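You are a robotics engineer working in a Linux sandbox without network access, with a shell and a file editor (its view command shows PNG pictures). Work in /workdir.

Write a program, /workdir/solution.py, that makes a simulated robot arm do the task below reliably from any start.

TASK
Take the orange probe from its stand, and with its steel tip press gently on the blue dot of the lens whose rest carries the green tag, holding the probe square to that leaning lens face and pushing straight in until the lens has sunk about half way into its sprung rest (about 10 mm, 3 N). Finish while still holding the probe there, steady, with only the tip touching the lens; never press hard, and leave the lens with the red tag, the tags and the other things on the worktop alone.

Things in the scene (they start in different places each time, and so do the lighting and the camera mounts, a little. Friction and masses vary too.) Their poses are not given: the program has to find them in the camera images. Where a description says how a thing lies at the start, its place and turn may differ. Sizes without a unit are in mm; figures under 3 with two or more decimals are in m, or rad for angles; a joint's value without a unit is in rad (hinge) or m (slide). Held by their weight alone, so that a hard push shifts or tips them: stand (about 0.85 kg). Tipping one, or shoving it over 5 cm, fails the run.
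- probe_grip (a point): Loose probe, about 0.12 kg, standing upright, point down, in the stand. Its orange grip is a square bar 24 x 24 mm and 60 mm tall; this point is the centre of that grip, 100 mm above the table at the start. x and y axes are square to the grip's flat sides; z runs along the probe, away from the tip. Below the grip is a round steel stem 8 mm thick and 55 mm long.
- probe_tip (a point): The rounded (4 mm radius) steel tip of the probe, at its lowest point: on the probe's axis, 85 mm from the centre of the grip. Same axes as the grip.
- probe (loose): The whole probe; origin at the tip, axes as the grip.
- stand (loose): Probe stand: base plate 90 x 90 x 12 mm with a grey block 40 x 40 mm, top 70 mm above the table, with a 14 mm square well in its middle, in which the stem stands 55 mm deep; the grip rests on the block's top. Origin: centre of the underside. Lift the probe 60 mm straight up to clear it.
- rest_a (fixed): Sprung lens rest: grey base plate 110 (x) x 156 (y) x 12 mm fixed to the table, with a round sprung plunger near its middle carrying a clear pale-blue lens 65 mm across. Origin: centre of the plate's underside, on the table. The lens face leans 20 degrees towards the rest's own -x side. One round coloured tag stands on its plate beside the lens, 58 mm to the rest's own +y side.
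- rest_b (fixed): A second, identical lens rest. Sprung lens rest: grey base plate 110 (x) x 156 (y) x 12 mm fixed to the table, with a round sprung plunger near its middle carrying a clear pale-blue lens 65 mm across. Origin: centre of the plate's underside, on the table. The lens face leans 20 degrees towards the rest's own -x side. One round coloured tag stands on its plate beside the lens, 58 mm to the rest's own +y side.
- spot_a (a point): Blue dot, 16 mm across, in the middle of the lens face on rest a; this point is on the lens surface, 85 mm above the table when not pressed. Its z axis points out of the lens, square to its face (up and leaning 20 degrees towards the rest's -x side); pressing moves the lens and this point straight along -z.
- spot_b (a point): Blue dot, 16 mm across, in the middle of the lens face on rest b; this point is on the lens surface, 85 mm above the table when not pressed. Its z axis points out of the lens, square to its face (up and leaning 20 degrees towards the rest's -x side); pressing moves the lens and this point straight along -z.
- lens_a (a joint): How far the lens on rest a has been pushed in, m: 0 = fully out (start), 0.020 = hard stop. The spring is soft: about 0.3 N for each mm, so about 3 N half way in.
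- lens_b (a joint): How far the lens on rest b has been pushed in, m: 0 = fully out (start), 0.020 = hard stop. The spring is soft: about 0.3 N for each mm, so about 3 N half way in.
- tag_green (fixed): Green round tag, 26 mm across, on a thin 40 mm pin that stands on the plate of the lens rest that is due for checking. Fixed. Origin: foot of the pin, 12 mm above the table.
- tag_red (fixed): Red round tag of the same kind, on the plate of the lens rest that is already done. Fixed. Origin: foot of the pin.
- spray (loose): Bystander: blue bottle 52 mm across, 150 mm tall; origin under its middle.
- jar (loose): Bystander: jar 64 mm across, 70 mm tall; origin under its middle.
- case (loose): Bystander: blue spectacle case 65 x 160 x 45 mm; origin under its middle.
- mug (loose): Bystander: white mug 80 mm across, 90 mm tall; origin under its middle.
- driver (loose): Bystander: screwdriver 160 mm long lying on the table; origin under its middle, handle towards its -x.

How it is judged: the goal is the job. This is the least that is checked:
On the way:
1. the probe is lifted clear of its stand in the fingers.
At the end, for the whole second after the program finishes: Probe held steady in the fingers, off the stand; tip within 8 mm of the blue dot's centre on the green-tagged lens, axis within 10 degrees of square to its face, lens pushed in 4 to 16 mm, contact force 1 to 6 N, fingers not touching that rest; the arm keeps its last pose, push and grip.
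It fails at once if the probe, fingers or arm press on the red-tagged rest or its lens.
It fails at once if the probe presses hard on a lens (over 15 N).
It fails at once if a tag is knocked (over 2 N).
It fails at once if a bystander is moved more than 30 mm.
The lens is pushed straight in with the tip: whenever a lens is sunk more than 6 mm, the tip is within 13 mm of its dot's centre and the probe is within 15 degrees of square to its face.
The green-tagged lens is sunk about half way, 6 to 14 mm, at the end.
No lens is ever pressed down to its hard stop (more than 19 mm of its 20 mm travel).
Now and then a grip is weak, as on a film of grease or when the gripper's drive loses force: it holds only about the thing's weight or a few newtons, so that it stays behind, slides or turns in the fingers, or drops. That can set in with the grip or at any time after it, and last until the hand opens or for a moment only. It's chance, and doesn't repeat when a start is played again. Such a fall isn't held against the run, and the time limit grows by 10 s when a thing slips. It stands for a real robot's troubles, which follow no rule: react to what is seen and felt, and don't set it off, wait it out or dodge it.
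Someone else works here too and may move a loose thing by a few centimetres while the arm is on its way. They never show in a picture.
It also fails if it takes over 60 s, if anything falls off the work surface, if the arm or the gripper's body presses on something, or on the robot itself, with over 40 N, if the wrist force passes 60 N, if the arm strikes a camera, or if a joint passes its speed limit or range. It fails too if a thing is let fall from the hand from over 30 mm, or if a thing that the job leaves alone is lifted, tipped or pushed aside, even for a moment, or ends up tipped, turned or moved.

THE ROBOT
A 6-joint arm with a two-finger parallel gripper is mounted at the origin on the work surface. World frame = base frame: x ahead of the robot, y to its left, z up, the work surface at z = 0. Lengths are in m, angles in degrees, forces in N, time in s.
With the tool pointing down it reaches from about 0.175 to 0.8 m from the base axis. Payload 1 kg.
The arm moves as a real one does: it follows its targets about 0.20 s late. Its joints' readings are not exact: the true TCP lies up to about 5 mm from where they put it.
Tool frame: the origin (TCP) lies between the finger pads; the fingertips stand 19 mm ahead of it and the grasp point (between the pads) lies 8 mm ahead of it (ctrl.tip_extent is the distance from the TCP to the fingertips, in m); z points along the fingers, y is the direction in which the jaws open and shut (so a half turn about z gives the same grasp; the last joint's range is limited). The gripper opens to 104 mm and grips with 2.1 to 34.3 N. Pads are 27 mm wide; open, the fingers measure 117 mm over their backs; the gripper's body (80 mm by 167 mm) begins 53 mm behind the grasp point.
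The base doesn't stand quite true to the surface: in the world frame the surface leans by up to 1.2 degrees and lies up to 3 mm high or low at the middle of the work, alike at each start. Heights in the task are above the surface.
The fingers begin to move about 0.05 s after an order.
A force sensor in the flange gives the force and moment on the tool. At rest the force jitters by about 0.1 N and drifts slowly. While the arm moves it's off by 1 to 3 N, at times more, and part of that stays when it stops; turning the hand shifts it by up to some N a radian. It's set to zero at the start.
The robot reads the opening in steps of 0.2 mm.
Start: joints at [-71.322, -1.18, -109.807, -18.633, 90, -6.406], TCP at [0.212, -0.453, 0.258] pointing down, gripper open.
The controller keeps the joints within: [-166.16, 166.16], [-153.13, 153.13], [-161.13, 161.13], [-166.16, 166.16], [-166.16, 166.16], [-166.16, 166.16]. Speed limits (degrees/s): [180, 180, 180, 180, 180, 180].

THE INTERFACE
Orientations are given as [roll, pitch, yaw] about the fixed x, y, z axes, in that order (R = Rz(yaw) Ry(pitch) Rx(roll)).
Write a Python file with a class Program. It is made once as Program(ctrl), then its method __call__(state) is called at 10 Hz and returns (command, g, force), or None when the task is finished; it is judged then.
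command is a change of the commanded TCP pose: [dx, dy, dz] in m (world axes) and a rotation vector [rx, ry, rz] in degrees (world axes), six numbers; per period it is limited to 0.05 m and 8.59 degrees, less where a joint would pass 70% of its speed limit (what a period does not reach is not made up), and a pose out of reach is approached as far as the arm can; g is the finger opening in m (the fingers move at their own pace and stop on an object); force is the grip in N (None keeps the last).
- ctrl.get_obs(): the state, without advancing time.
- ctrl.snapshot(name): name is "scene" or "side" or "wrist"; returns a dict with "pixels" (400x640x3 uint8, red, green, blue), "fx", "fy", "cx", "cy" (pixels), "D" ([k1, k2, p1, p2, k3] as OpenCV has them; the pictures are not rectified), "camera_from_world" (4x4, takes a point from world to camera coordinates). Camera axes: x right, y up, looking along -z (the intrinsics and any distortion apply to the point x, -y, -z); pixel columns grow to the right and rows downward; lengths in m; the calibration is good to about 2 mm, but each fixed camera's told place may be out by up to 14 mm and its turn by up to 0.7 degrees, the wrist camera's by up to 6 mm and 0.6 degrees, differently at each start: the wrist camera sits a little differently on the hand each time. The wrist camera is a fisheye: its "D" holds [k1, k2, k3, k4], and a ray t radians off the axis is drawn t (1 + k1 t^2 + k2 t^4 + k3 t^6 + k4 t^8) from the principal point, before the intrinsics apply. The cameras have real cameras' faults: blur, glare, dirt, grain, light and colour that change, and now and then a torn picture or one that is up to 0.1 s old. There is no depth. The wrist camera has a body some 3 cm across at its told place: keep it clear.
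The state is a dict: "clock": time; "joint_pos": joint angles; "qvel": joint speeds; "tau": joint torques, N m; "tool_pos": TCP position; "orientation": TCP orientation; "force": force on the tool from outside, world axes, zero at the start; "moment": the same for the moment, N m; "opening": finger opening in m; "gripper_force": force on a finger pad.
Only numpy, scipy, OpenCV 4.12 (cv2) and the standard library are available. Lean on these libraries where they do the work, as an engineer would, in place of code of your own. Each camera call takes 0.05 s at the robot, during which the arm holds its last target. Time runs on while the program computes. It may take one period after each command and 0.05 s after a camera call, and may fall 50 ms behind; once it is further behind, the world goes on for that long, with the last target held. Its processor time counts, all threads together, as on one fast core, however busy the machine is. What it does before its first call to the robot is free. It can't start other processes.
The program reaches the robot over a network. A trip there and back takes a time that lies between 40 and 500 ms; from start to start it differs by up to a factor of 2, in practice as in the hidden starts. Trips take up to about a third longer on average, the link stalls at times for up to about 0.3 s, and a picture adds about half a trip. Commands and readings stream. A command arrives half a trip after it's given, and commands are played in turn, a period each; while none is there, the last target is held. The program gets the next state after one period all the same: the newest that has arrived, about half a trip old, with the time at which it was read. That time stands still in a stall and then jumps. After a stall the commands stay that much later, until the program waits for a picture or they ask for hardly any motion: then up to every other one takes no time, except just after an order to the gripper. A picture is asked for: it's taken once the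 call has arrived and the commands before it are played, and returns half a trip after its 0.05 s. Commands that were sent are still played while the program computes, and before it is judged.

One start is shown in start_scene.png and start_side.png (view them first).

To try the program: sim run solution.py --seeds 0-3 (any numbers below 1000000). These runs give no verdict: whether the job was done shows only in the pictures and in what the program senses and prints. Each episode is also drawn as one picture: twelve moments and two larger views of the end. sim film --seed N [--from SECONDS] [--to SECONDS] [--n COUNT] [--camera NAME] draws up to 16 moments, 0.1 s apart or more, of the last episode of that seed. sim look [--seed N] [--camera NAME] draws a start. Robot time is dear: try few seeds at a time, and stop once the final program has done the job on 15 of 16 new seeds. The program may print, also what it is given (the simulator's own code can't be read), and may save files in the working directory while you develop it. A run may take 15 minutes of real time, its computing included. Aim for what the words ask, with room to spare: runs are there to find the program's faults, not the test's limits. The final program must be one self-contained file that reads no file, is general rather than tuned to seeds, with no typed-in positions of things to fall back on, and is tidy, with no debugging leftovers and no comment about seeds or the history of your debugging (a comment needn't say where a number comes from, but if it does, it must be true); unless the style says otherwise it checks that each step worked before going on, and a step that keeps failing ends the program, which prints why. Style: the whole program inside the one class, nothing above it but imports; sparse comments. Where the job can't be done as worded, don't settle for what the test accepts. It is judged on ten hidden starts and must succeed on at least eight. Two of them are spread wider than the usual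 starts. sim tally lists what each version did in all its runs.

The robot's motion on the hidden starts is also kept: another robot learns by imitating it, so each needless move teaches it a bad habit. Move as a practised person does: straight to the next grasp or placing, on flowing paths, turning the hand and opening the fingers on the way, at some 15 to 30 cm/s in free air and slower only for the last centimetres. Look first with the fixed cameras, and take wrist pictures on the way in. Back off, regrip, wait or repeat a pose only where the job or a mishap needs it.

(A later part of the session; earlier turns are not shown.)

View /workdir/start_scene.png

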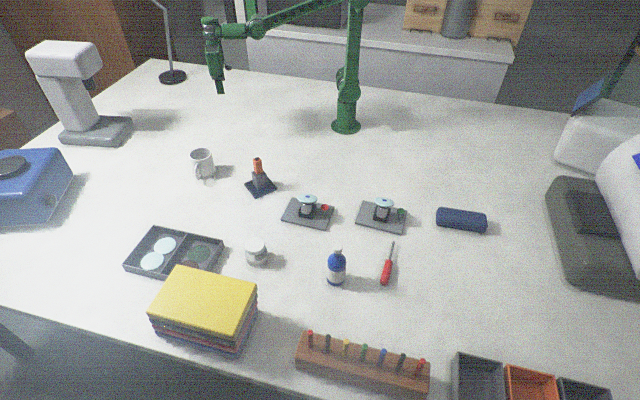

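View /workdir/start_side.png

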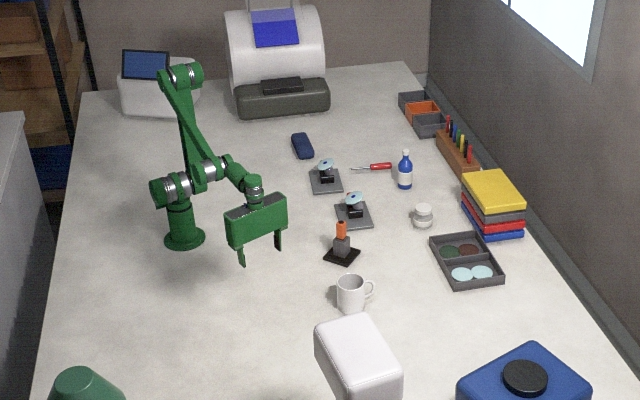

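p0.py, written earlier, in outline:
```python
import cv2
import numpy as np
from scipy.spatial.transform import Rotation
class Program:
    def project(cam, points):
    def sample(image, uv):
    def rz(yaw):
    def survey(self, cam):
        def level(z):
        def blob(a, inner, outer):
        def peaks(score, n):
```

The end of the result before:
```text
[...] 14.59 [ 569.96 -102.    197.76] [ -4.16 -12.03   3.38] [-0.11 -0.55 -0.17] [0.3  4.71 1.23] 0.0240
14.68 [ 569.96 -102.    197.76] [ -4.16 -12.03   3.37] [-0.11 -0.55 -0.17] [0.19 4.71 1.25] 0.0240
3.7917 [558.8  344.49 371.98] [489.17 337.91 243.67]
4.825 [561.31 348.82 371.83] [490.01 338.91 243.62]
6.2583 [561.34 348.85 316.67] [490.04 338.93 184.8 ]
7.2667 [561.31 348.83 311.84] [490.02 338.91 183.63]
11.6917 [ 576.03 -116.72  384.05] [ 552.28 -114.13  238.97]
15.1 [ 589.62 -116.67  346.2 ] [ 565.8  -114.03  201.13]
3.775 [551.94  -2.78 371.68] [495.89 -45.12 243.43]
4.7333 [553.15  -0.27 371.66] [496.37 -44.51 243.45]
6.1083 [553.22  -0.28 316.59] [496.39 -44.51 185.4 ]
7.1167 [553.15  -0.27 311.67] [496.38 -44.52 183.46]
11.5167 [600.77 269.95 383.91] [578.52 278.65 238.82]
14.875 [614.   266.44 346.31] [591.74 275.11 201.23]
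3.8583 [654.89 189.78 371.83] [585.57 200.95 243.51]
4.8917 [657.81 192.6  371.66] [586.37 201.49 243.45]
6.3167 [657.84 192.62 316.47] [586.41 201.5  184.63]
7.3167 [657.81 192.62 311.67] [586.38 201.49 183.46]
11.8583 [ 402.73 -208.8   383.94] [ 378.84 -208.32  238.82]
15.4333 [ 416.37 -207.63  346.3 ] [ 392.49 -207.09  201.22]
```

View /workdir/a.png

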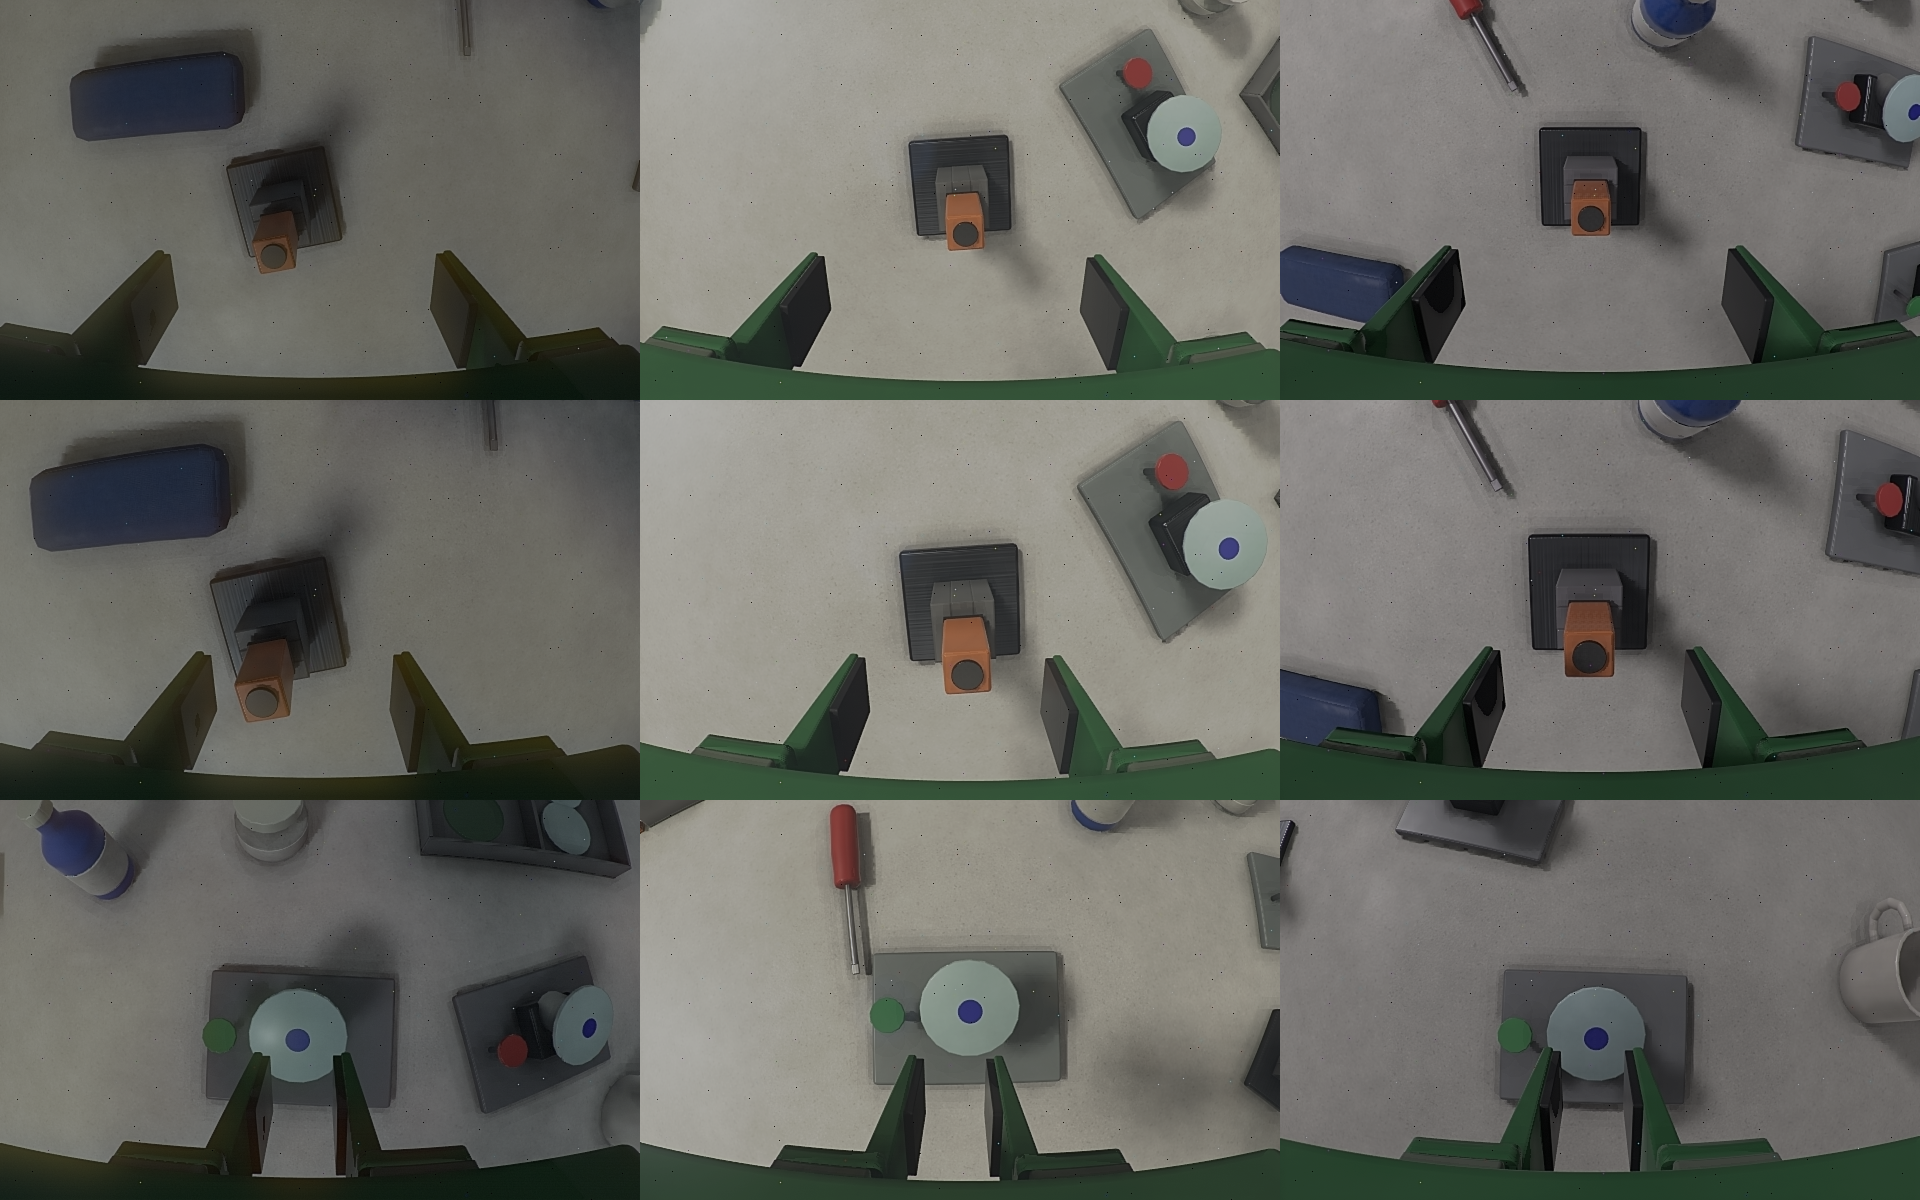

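```bash
cd /workdir; cat > v3.py <<'E'
import pickle,numpy as np,cv2
from p0 import *
P=Program()
def enh(a): return np.clip(255*(a/np.percentile(a,98))**0.7,0,255).astype(np.uint8)
ims=[]
for i in (0,2,3,5):
    d=pickle.load(open(f'data/s{i}.pkl','rb'));c=d['wrist'];st=d['st']
    R=Rotation.from_euler('xyz',st['orientation'],degrees=True)
    row=[]
    for s,x0 in((-1,90),(1,420)):
        im=cv2.resize(enh(c['pixels'])[230:380,x0:x0+120],None,fx=4,fy=4,interpolation=cv2.INTER_CUBIC)
        pts=np.array([[x,s*st['opening']/2,z] for x,z in((.0135,.019),(-.0135,.019),(-.0135,-.019),(.0135,-.019))])
        for u in P.project(c,R.apply(pts)+st['tool_pos']): cv2.circle(im,tuple(((u-[x0,230]+.5)*4).astype(int).tolist()),3,(255,0,0),-1)
        row.append(im)
    ims.append(np.hstack(row))
cv2.imwrite('a.png',np.vstack([np.hstack(ims[:2]),np.hstack(ims[2:])])[...,::-1])
r=[]
for k in (494,497,587):
    log,pics=pickle.load(open(f'data/ex_{k}.pkl','rb'))
    r.append(np.vstack([cv2.resize(enh(pics[j][0]['pixels'])[120:330,200:420],None,fx=3,fy=3,interpolation=cv2.INTER_CUBIC) for j in(3,5)]))
cv2.imwrite('b.png',np.hstack(r)[...,::-1])
E
python3 v3.py
```

View /workdir/a.png

View /workdir/b.png

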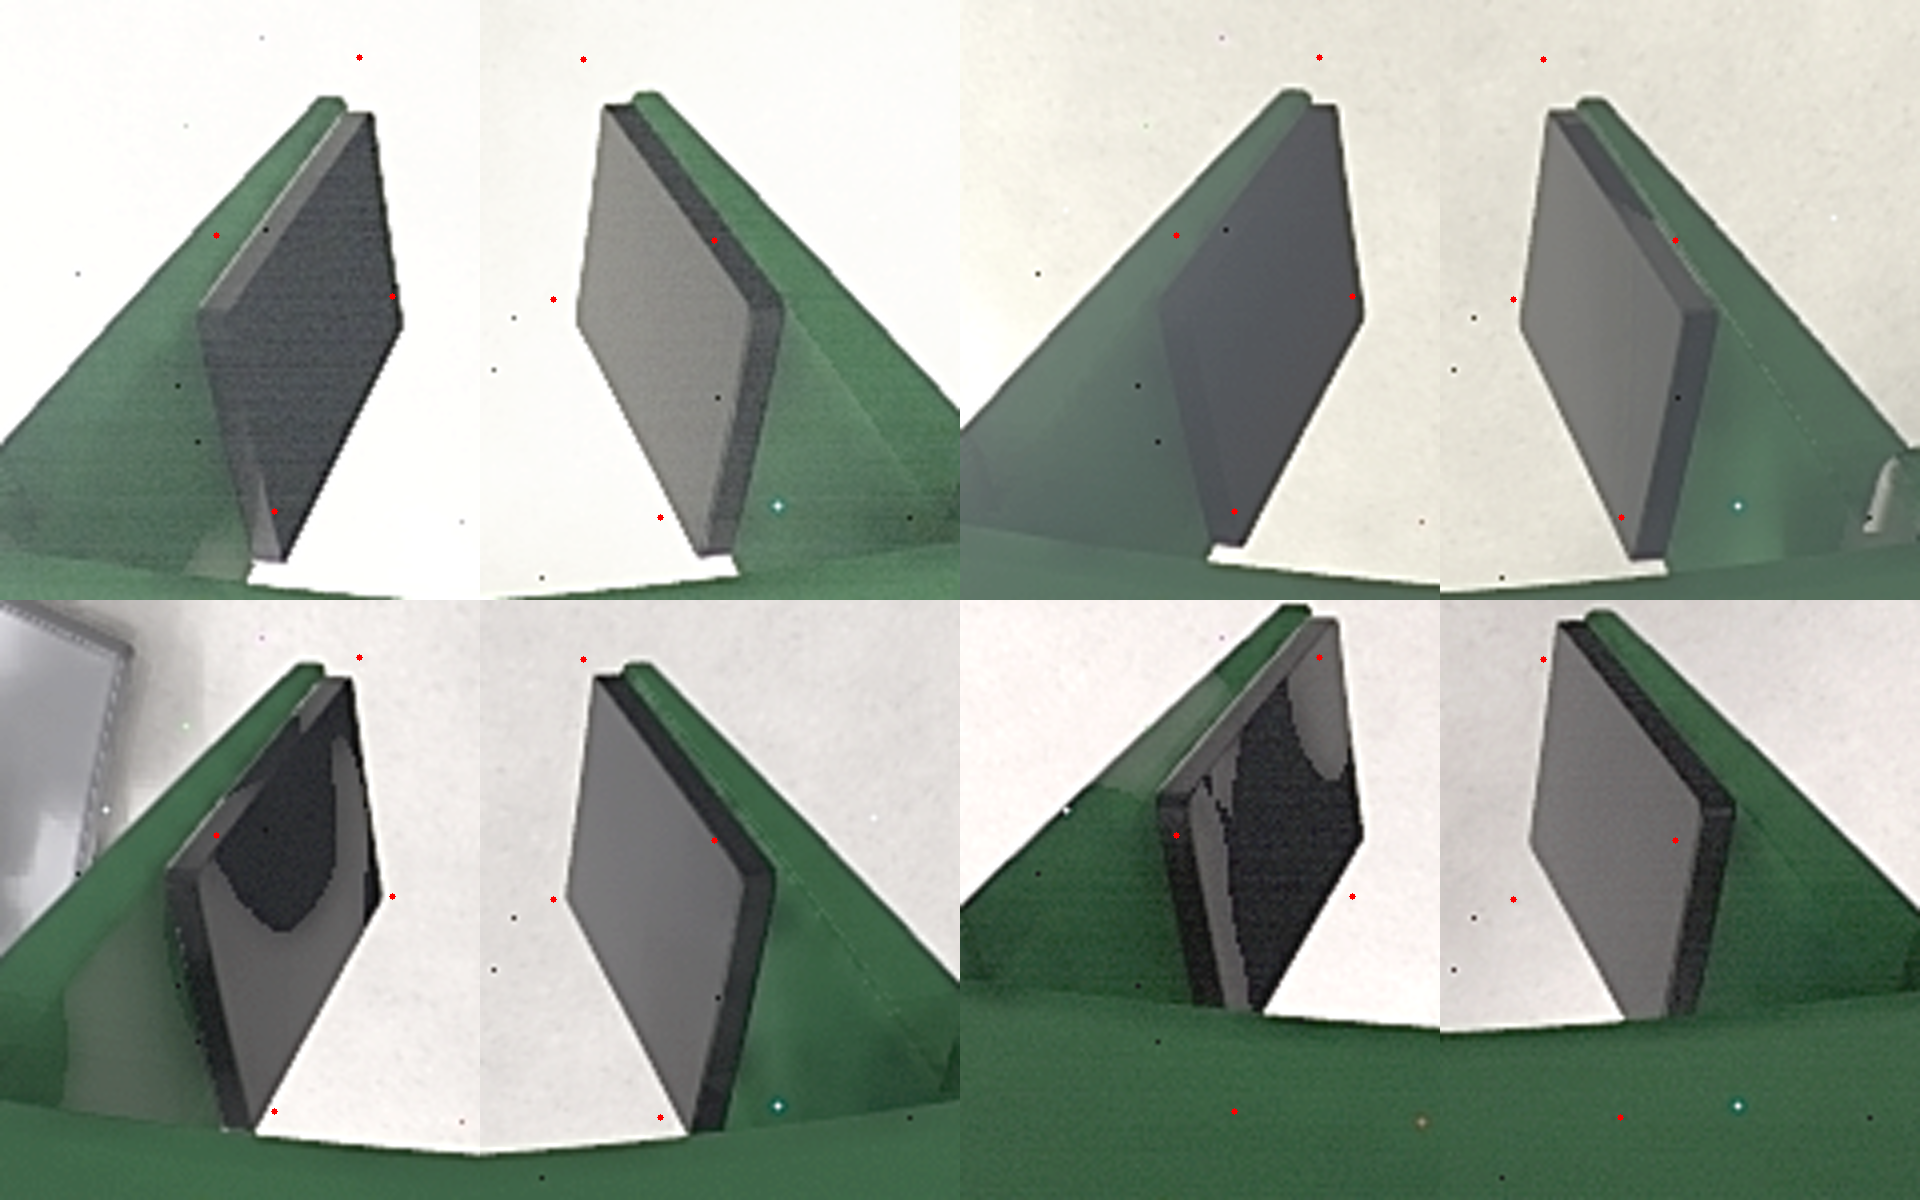

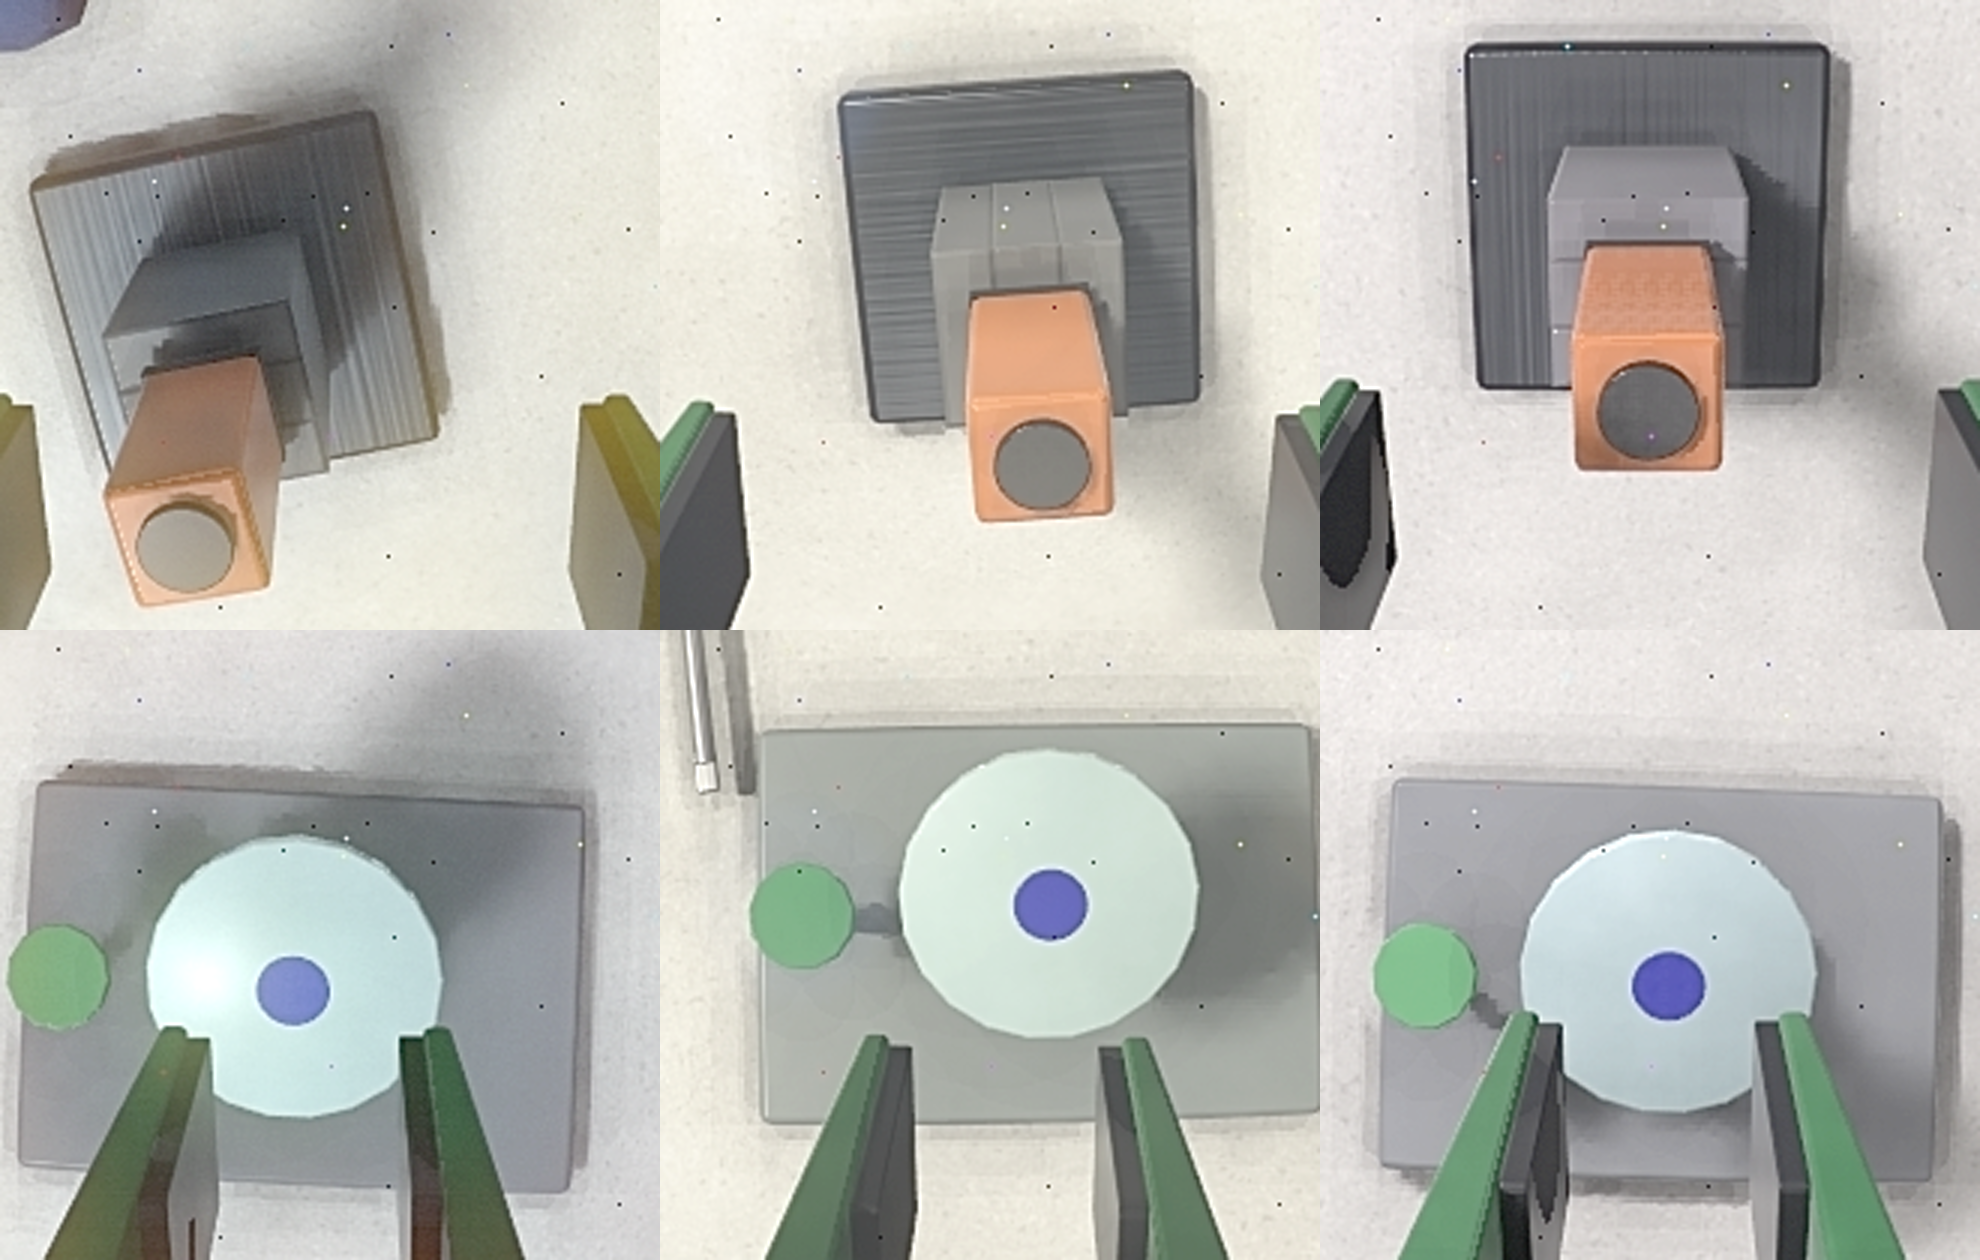

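```bash
cd /workdir; cat > p1.py <<'E'
from p0 import *
from scipy.optimize import least_squares
class P1(Program):
    @staticmethod
    def line(a, b, n=8):
        return np.asarray(a) + np.linspace(0.12, 0.88, n)[:, None] * np.subtract(b, a)
    @staticmethod
    def ring(radius, z, n):
        a = np.linspace(0, 2 * np.pi, n, endpoint=False)
        return np.c_[radius * np.cos(a), radius * np.sin(a), np.full(n, z)]
    def prep(self,cam):
        cam["log"]=np.log(cv2.GaussianBlur(cv2.medianBlur(cam["pixels"],3).astype(np.float32),(0,0),0.7)+8)
    def fit(self, cam, model, x, sigma, search=0, reach=(6, 3, 2)):
        x0 = x = np.array(x, float)
        def drawn(x):
            return self.project(cam, np.concatenate([c for c, _ in model(x)]))
        for r in reach:
            curves = model(x)
            cuts = np.cumsum([len(c) for c, _ in curves])[:-1]
            uv = drawn(x)
            normal = np.concatenate([np.gradient(c, axis=0, edge_order=2) for c in np.split(uv, cuts)]) @ [[0, 1], [-1, 0]]
            normal /= np.linalg.norm(normal, axis=1, keepdims=True) + 1e-9
            colour = np.concatenate([np.tile(w, (len(c), 1)) for c, w in curves])
            def edge(at):
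                step = self.sample(cam["log"], at - normal) - self.sample(cam["log"], at + normal)
                return np.einsum("ijk,jk->ij", step, colour)
            if search:
                d = np.arange(-search, search + 1, 2)
                shifts = np.stack(np.meshgrid(d, d), -1).reshape(-1, 1, 2)
                uv = uv + shifts[np.clip(edge(uv + shifts), -0.1, 0.2).sum(1).argmax()]
                search = 0
            along = np.arange(-r, r + 0.01, 0.125)
            e = cv2.GaussianBlur(edge(uv + along[:, None, None] * normal),(1,9),0)
            seen = (e.max(0) > 0.04) & (np.abs(along[e.argmax(0)]) < r)
            found = uv + along[e.argmax(0), None] * normal
            def miss(x):
                return ((drawn(x) - found) * normal).sum(1)
            def residual(x):
                m = miss(x)[seen] / 0.5
                return np.r_[np.sign(m) * np.sqrt(np.log1p(m * m)), (x - x0) / sigma] if r<4 else np.r_[m/(1+m*m/4)**0.25, (x - x0) / sigma]
            x = least_squares(residual, x, x_scale=sigma, max_nfev=8, ftol=1e-3).x
        good = seen & (np.abs(miss(x)) < 1.0)
        self.dbg=(drawn(x),found,good,miss(x))
        return x, np.array([g.mean() for g in np.split(good, cuts)])
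def enh(a): return np.clip(255*(a/np.percentile(a,98))**0.7,0,255).astype(np.uint8)
def show(cam,dbg,box,k=3):
    x0,y0,x1,y1=box
    im=cv2.resize(enh(cam['pixels'])[y0:y1,x0:x1],None,fx=k,fy=k,interpolation=cv2.INTER_CUBIC)
    for u,g in zip(dbg[0],dbg[2]): cv2.circle(im,tuple(((u-[x0,y0]+.5)*k).astype(int).tolist()),2,(0,255,255) if g else (255,0,0),-1)
    return im
def pose(st):
    H=np.eye(4);H[:3,:3]=Rotation.from_euler('xyz',st['orientation'],degrees=True).as_matrix();H[:3,3]=st['tool_pos'];return H
E
cat > t1.py <<'E'
import pickle,time
from p1 import *
np.set_printoptions(precision=2,suppress=True,linewidth=200)
P=P1();DARK=[-1/3]*3
ims=[];X=[]
for i in range(12):
    d=pickle.load(open(f'data/s{i}.pkl','rb'));c=d['wrist'];st=d['st'];P.prep(c)
    c['camera_from_world']=c['camera_from_world']@pose(st);eye=np.linalg.inv(c['camera_from_world'])[:3,3]
    h=st['opening']/2
    def model(x):
        w,zt,a,b=np.array([.012,.018,.0065,.012])+x[6:10]
        L=[P.line([w,h,zt],[-w,h,zt],12),P.line([-w,h,zt],[-w,h,-.005],12),P.line([.0135,h+b,-.025],[.0135,h+a,.019],12),P.line([w,h+.002,zt],[w,h+.0005,zt],3),P.line([.0135,h+.0055,.019],[.0135,h+.004,.019],3)]
        L=[l[::-1] for l in L]+[l*[1,-1,1] for l in L]
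        R=Rotation.from_rotvec(x[3:6]).as_matrix()
        return [((l-eye)@R.T+eye+x[:3],np.array(DARK)*-1) for l in L]
    t=time.time()
    x,q=P.fit(c,model,np.zeros(10),np.r_[[.003]*3,[.003]*3,[.002]*4],search=26)
    print(i,x[:3]*1e3,np.degrees(x[3:6]),x[6:]*1e3,q,P.dbg[3][P.dbg[2]].std(),time.time()-t);X.append(x)
    ims.append(show(c,P.dbg,(70,220,570,380),2))
print(np.mean(X,0)*1e3,np.std(X,0)*1e3)
cv2.imwrite('a.png',np.vstack(ims[:4])[...,::-1])
E
python3 t1.py
```

View /workdir/a.png

```text
0 [-2.83  2.49 -2.78] [ 0.37 -0.01 -0.26] [ 0.08  1.05 -1.03 -3.76] [1. 1. 1. 1. 1. 1. 1. 1. 1. 1.] 0.1826372479251547 0.0538487434387207
1 [-2.15 -3.79 -1.22] [ 0.17 -0.   -0.2 ] [ 0.21  0.7  -0.8  -3.56] [1. 1. 1. 1. 1. 1. 1. 1. 1. 1.] 0.1585027730264538 0.04219555854797363
2 [-4.13  0.78  0.37] [-0.18 -0.01  0.21] [ 0.24  0.74 -0.86 -3.7 ] [1. 1. 1. 1. 1. 1. 1. 1. 1. 1.] 0.1359887561085311 0.047690629959106445
3 [ 0.57  0.6  -3.29] [ 0.21  0.02 -0.11] [ 0.16  1.   -0.96 -3.58] [1. 1. 1. 1. 1. 1. 1. 1. 1. 1.] 0.12159652940902184 0.04042983055114746
4 [1.38 0.11 3.46] [ 0.16  0.04 -0.34] [ 0.17  1.37 -1.03 -3.74] [1. 1. 1. 1. 1. 1. 1. 1. 1. 1.] 0.1187892085732509 0.0427093505859375
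5 [4.45 1.58 1.42] [-0.06  0.06  0.18] [ 0.19  1.37 -1.03 -3.84] [1. 1. 1. 1. 1. 1. 1. 1. 1. 1.] 0.16417681605042347 0.043417930603027344
6 [ 0.14  2.01 -4.94] [ 0.18 -0.02 -0.24] [ 0.2   0.95 -0.9  -3.61] [1. 1. 1. 1. 1. 1. 1. 1. 1. 1.] 0.15694348496146063 0.041425228118896484
7 [ 0.06 -1.46 -1.95] [ 0.13 -0.01 -0.24] [ 0.13  0.75 -0.93 -3.57] [1. 1. 1. 1. 1. 1. 1. 1. 1. 1.] 0.15095632933981878 0.03849339485168457
8 [-1.22 -1.88 -1.69] [-0.11  0.    0.28] [ 0.16  0.85 -0.76 -3.51] [1. 1. 1. 1. 1. 1. 1. 1. 1. 1.] 0.1744851146242466 0.03412127494812012
9 [ 0.28  2.26 -2.13] [-0.07  0.04 -0.07] [ 0.27  0.89 -0.8  -3.93] [1. 1. 1. 1. 1. 1. 1. 1. 1. 1.] 0.12746065899079992 0.03966569900512695
10 [-5.25 -3.38  1.  ] [ 0.21 -0.04 -0.12] [-1.99  2.08  1.39 -1.46] [1.   1.   1.   0.   0.   1.   1.   1.   0.   0.33] 0.11501041533932885 0.04842185974121094
11 [-7.11  1.41 -1.35] [-0.29 -0.07  0.19] [-2.77  3.48  2.1  -0.74] [1.   1.   1.   0.   0.33 1.   1.   1.   1.   0.33] 0.15645284743636984 0.05618405342102051
[-1.32  0.06 -1.09  1.03 -0.   -1.03 -0.25  1.27 -0.47 -3.25] [3.04 2.09 2.2  3.29 0.58 3.6  0.97 0.76 1.01 0.98]
```

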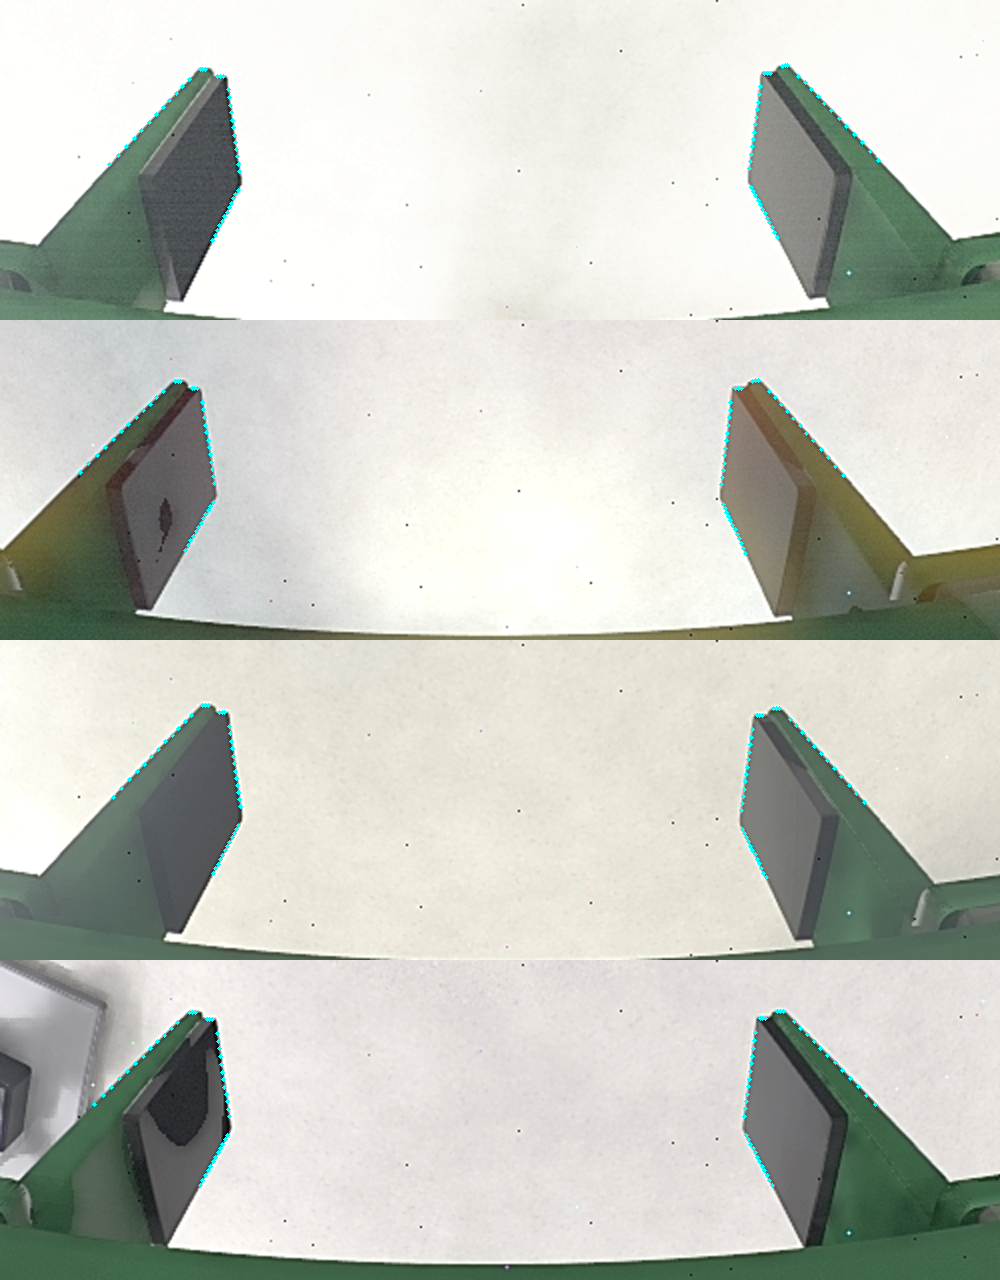

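```bash
cd /workdir; cat > p2.py <<'E'
from p1 import *
class P2(Program):
    DARK = np.array([-1, -1, -1]) / 3
    ORANGE = np.array([1.0, -0.3, -0.7])
    BLUE = np.array([-0.5, -0.8, 0.5])
    GLASS = np.array([-0.4, 0.7, 0.6])
    GREEN = np.array([-1.0, 1.2, -0.2])
    LEAN = Rotation.from_euler("y", -20, degrees=True).as_matrix()
    @staticmethod
    def frame(p=(0,0,0), turn=(0,0,0)):
        T = np.eye(4)
        T[:3, :3], T[:3, 3] = cv2.Rodrigues(np.array(turn, float))[0], p
        return T
    def prep(self,cam):
        px = cv2.GaussianBlur(cv2.medianBlur(cam["pixels"], 3).astype(np.float32), (0, 0), 0.7)
        cam["image"] = px / np.median(px[:300:6, ::6], axis=(0, 1))
        cam["eye"] = np.linalg.inv(cam["camera_from_world"])[:3, 3]
    @staticmethod
    def ring(T, radius, z, colour, n=32):
        a = np.linspace(0, 2 * np.pi, n, endpoint=False)
        c, s = np.cos(a)[:, None], np.sin(a)[:, None]
        X, Y, Z, p = T[:3].T
        return p + z * Z + radius * (c * X + s * Y), c * Y - s * X, np.tile(colour, (n, 1))
    FACES = np.array([(s * np.eye(3)[i], t * np.eye(3)[i - 1]) for i in range(3) for s in (1, -1) for t in (1, -1)]).repeat(10, 0)
    ALONG = np.cross(FACES[:, 0], FACES[:, 1])
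    EDGES = FACES.sum(1) + ALONG * np.tile(np.linspace(-0.8, 0.8, 10), 12)[:, None]
    def box(self, T, half, eye, colour):
        R, p = T[:3, :3], T[:3, 3]
        facing = (self.FACES @ ((eye - p) @ R / half) > 1).astype(float)
        return (self.EDGES * half) @ R.T + p, self.ALONG @ R.T, np.outer(facing[:, 0] - facing[:, 1], colour)
    def fit(self, cam, model, x, sigma, search=0, reach=(6, 3, 2)):
        x0 = x = np.array(x, float)
        for r in reach:
            parts = model(x)
            points, tangents, colour = (np.concatenate(a) for a in zip(*parts))
            used = colour.any(1)
            uv = self.project(cam, points[used])
            normal = (self.project(cam, (points + 1e-4 * tangents)[used]) - uv) @ [[0, 1], [-1, 0]]
            normal /= np.linalg.norm(normal, axis=1, keepdims=True) + 1e-12
            def edge(at):
                step = self.sample(cam["image"], at - normal) - self.sample(cam["image"], at + normal)
                return np.einsum("ijk,jk->ij", step, colour[used])
            if search:
                d = np.arange(-search, search + 1, 2)
                shifts = np.stack(np.meshgrid(d, d), -1).reshape(-1, 1, 2)
                uv = uv + shifts[np.clip(edge(uv + shifts), -0.05, 0.15).sum(1).argmax()]
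                search = 0
            along = np.arange(-r, r + 0.01, 0.125)
            e = cv2.GaussianBlur(edge(uv + along[:, None, None] * normal),(1,17),0)
            seen = (e.max(0) > 0.03) & (np.abs(along[e.argmax(0)]) < r)
            found = uv + along[e.argmax(0), None] * normal
            def miss(x):
                drawn = self.project(cam, np.concatenate([part[0] for part in model(x)])[used])
                return ((drawn - found) * normal).sum(1)
            def residual(x):
                m = miss(x)[seen] / (0.25 * r)
                return np.r_[np.sign(m) * np.sqrt(np.log1p(m * m)), (x - x0) / sigma]
            x = least_squares(residual, x, x_scale=sigma, method='lm', max_nfev=6*(len(x)+1), ftol=1e-2).x
        good = seen & (np.abs(miss(x)) < 1.0)
        owner = np.repeat(np.arange(len(parts)), [len(part[0]) for part in parts])[used]
        self.dbg=(found+miss(x)[:,None]*normal,found,good,miss(x))
        return x, np.bincount(owner, good) / np.bincount(owner)
    def spot(self,cam,near,radius,colour,size):
        d=np.arange(-radius,radius,0.002)
        grid=np.stack(np.meshgrid(d,d,[0]),-1)[:,:,0]+near
        a=self.sample(cam['image'],self.project(cam,grid))@colour
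        a=cv2.GaussianBlur(a,(0,0),size/0.002)-cv2.GaussianBlur(a,(0,0),2*size/0.002)
        return grid.reshape(-1,3)[a.argmax()]
E
cat > t2.py <<'E'
import pickle,time
from p2 import *
np.set_printoptions(precision=2,suppress=True,linewidth=200)
P=P2();ims=[];ims2=[]
for k,s in ((494,1),(497,2),(587,3)):
    log,pics=pickle.load(open(f'data/ex_{k}.pkl','rb'))
    pr,rs=P.survey(pickle.load(open(f'data/s{s}.pkl','rb'))['scene'])
    for j,(c,st) in enumerate(pics):
        P.prep(c)
        if j<4:
            p=P.spot(c,np.r_[pr[0][1],.11],.07,P.ORANGE,.01)-[0,0,.01]
            def model(x):
                T=P.frame(x[:3],[0,0,x[3]])
                return [P.box(T,np.array([.012,.012,.03]),c['eye'],P.ORANGE),P.box(T@P.frame([x[4],x[5],-.094],[0,0,x[6]]),np.array([.045,.045,.006]),c['eye'],P.DARK),P.ring(T,.009+x[7],.032+x[8],-P.ORANGE)]
            t=time.time()
            x,q=P.fit(c,model,np.r_[p,pr[0][2],0,0,0,0,0],np.r_[.02,.02,.01,.3,.002,.002,.03,.002,.002],search=12,reach=(8,5,3,2))
            print(s,j,'probe',x[:3]*1e3,np.degrees(x[[3,6]]),x[[4,5,7,8]]*1e3,q,'%.2f'%(time.time()-t))
            if j==3: ims2.append(show(c,P.dbg,(200,120,420,330)))
        for r in rs[:2]:
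            u=P.project(c,np.r_[r[1],.085])
            if not(60<u[0]<610 and 50<u[1]<300) or j in(0,2): continue
            p=P.spot(c,np.r_[r[1],.085],.05,np.array([-.5,-.5,1]),.005)
            def model(x):
                T=P.frame(x[:3],[x[4],x[5],0])@P.frame(turn=[0,0,x[3]]);L=T@P.frame(turn=[0,-np.radians(20),0]);g=x[6:]
                return [P.ring(L,.008,0,P.BLUE),P.ring(L,.0325+g[0],-.006+g[1],P.GLASS,48),P.ring(T@P.frame([g[2],.058,-.032+g[3]]),.013+g[5],0,P.GREEN*np.sign(r[5][0])),P.box(T@P.frame([g[4],0,-.079]),np.array([.055,.078,.006]),c['eye'],P.DARK)]
            x,q=P.fit(c,model,np.r_[p,r[2],np.zeros(8)],np.r_[.02,.02,.01,.3,.01,.01,.001,.005,.01,.003,.01,.001],reach=(14,8,5,3,2,2))
            print(s,j,'   rest',x[:3]*1e3,np.degrees(x[3:6]),x[6:]*1e3,q)
            u=np.clip(u.astype(int),[110,105],[530,295]);ims.append(show(c,P.dbg,(u[0]-110,u[1]-105,u[0]+110,u[1]+105)))
cv2.imwrite('a.png',np.vstack([np.hstack(ims2),np.hstack([ims[0],ims[3],ims[5]])])[...,::-1])
E
python3 t2.py
```

View /workdir/a.png

```text
1 0 probe [451.34 359.61  90.64] [19.13  1.82] [ 1.58  0.72 -0.82 -0.79] [0.73 0.77 0.91] 0.03
1 1 probe [450.17 359.56  88.33] [20.19  1.22] [ 1.73  2.29 -0.61 -0.63] [0.82 0.63 0.94] 0.03
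1 2 probe [449.84 359.71  89.29] [20.79 -5.35] [ 4.63 -1.82 -0.49  0.09] [0.82 0.52 0.94] 0.03
1 3 probe [451.64 359.45  91.86] [19.29 -3.36] [ 3.23 -1.15 -0.63  0.84] [0.62 0.45 1.  ] 0.03
1 4    rest [ 589.53 -325.85   69.19] [16.23  0.45  0.47] [ 0.45  0.43  0.52  1.84  1.16 -0.03] [1.   0.69 0.91 0.75]
1 4    rest [ 585.19 -102.9    82.59] [-2.6  -0.02  0.29] [-0.87  1.59 -0.04  2.19  1.82 -0.72] [1.  1.  1.  0.7]
1 5    rest [ 589.7  -326.48   69.08] [15.61  0.97  0.72] [-0.08  1.11  0.12  1.89  1.67  0.03] [1.   0.67 0.81 0.72]
1 5    rest [ 585.76 -103.12   81.77] [-2.51 -0.02  0.56] [-0.82  1.36  0.17  2.42  2.42 -0.7 ] [1.   0.83 0.97 0.65]
2 0 probe [484.4  -63.42  83.47] [45.55 -1.29] [ 2.17  1.6  -0.64 -0.37] [0.93 0.88 1.  ] 0.03
2 1 probe [484.45 -63.38  83.24] [44.97 -0.91] [ 2.07  1.5  -0.53  0.16] [0.87 0.9  1.  ] 0.03
2 1    rest [ 647.54 -159.81   70.3 ] [-15.25   1.29  -0.26] [ 0.56  0.54  1.24 -1.51 -0.91  0.26] [1.   0.79 1.   0.82]
2 2 probe [485.18 -62.8   86.18] [44.74 -1.08] [ 1.3   1.61 -0.54  0.71] [0.78 0.87 1.  ] 0.03
2 3 probe [485.19 -62.81  86.2 ] [44.97 -1.3 ] [ 1.39  1.58 -0.54  0.94] [0.8  0.87 1.  ] 0.03
2 3    rest [ 647.32 -159.29   71.83] [-15.46   1.4    0.38] [ 0.44 -0.27  1.69 -0.22  0.24  0.1 ] [1.   0.73 0.78 0.73]
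2 4    rest [625.94 255.42  77.34] [-14.29   0.76  -0.16] [ 0.1   1.01 -0.22  3.99 -0.86 -0.4 ] [1.   1.   0.97 0.7 ]
2 5    rest [626.12 255.66  77.61] [-14.13   0.72  -0.05] [ 0.15  1.   -0.11  5.   -0.61 -0.47] [1.   1.   1.   0.72]
3 0 probe [578.61 204.61  91.64] [-3.11 -1.59] [-0.54  2.82 -0.65 -0.09] [0.62 0.93 1.  ] 0.03
3 1 probe [578.19 204.57  91.09] [-3.08 -1.46] [-0.44  2.73 -0.52 -0.38] [0.8  0.87 1.  ] 0.02
3 2 probe [579.29 204.27  93.25] [-4.09 -0.93] [-0.87  2.65 -0.53  0.85] [0.68 0.93 1.  ] 0.02
3 3 probe [578.82 204.22  92.83] [-2.92 -1.89] [-0.35  2.75 -0.46  0.29] [0.67 0.9  1.  ] 0.02
3 4    rest [ 412.83 -205.55   88.79] [ 2.91 -0.63  0.29] [-1.3   0.77  0.35 -1.49 -2.08 -0.86] [0.66 1.   1.   0.72]
3 5    rest [ 413.47 -205.91   85.7 ] [ 2.91 -0.37  0.48] [-1.08  0.41  0.22 -0.08 -1.4  -0.75] [0.66 0.85 1.   0.68]
```

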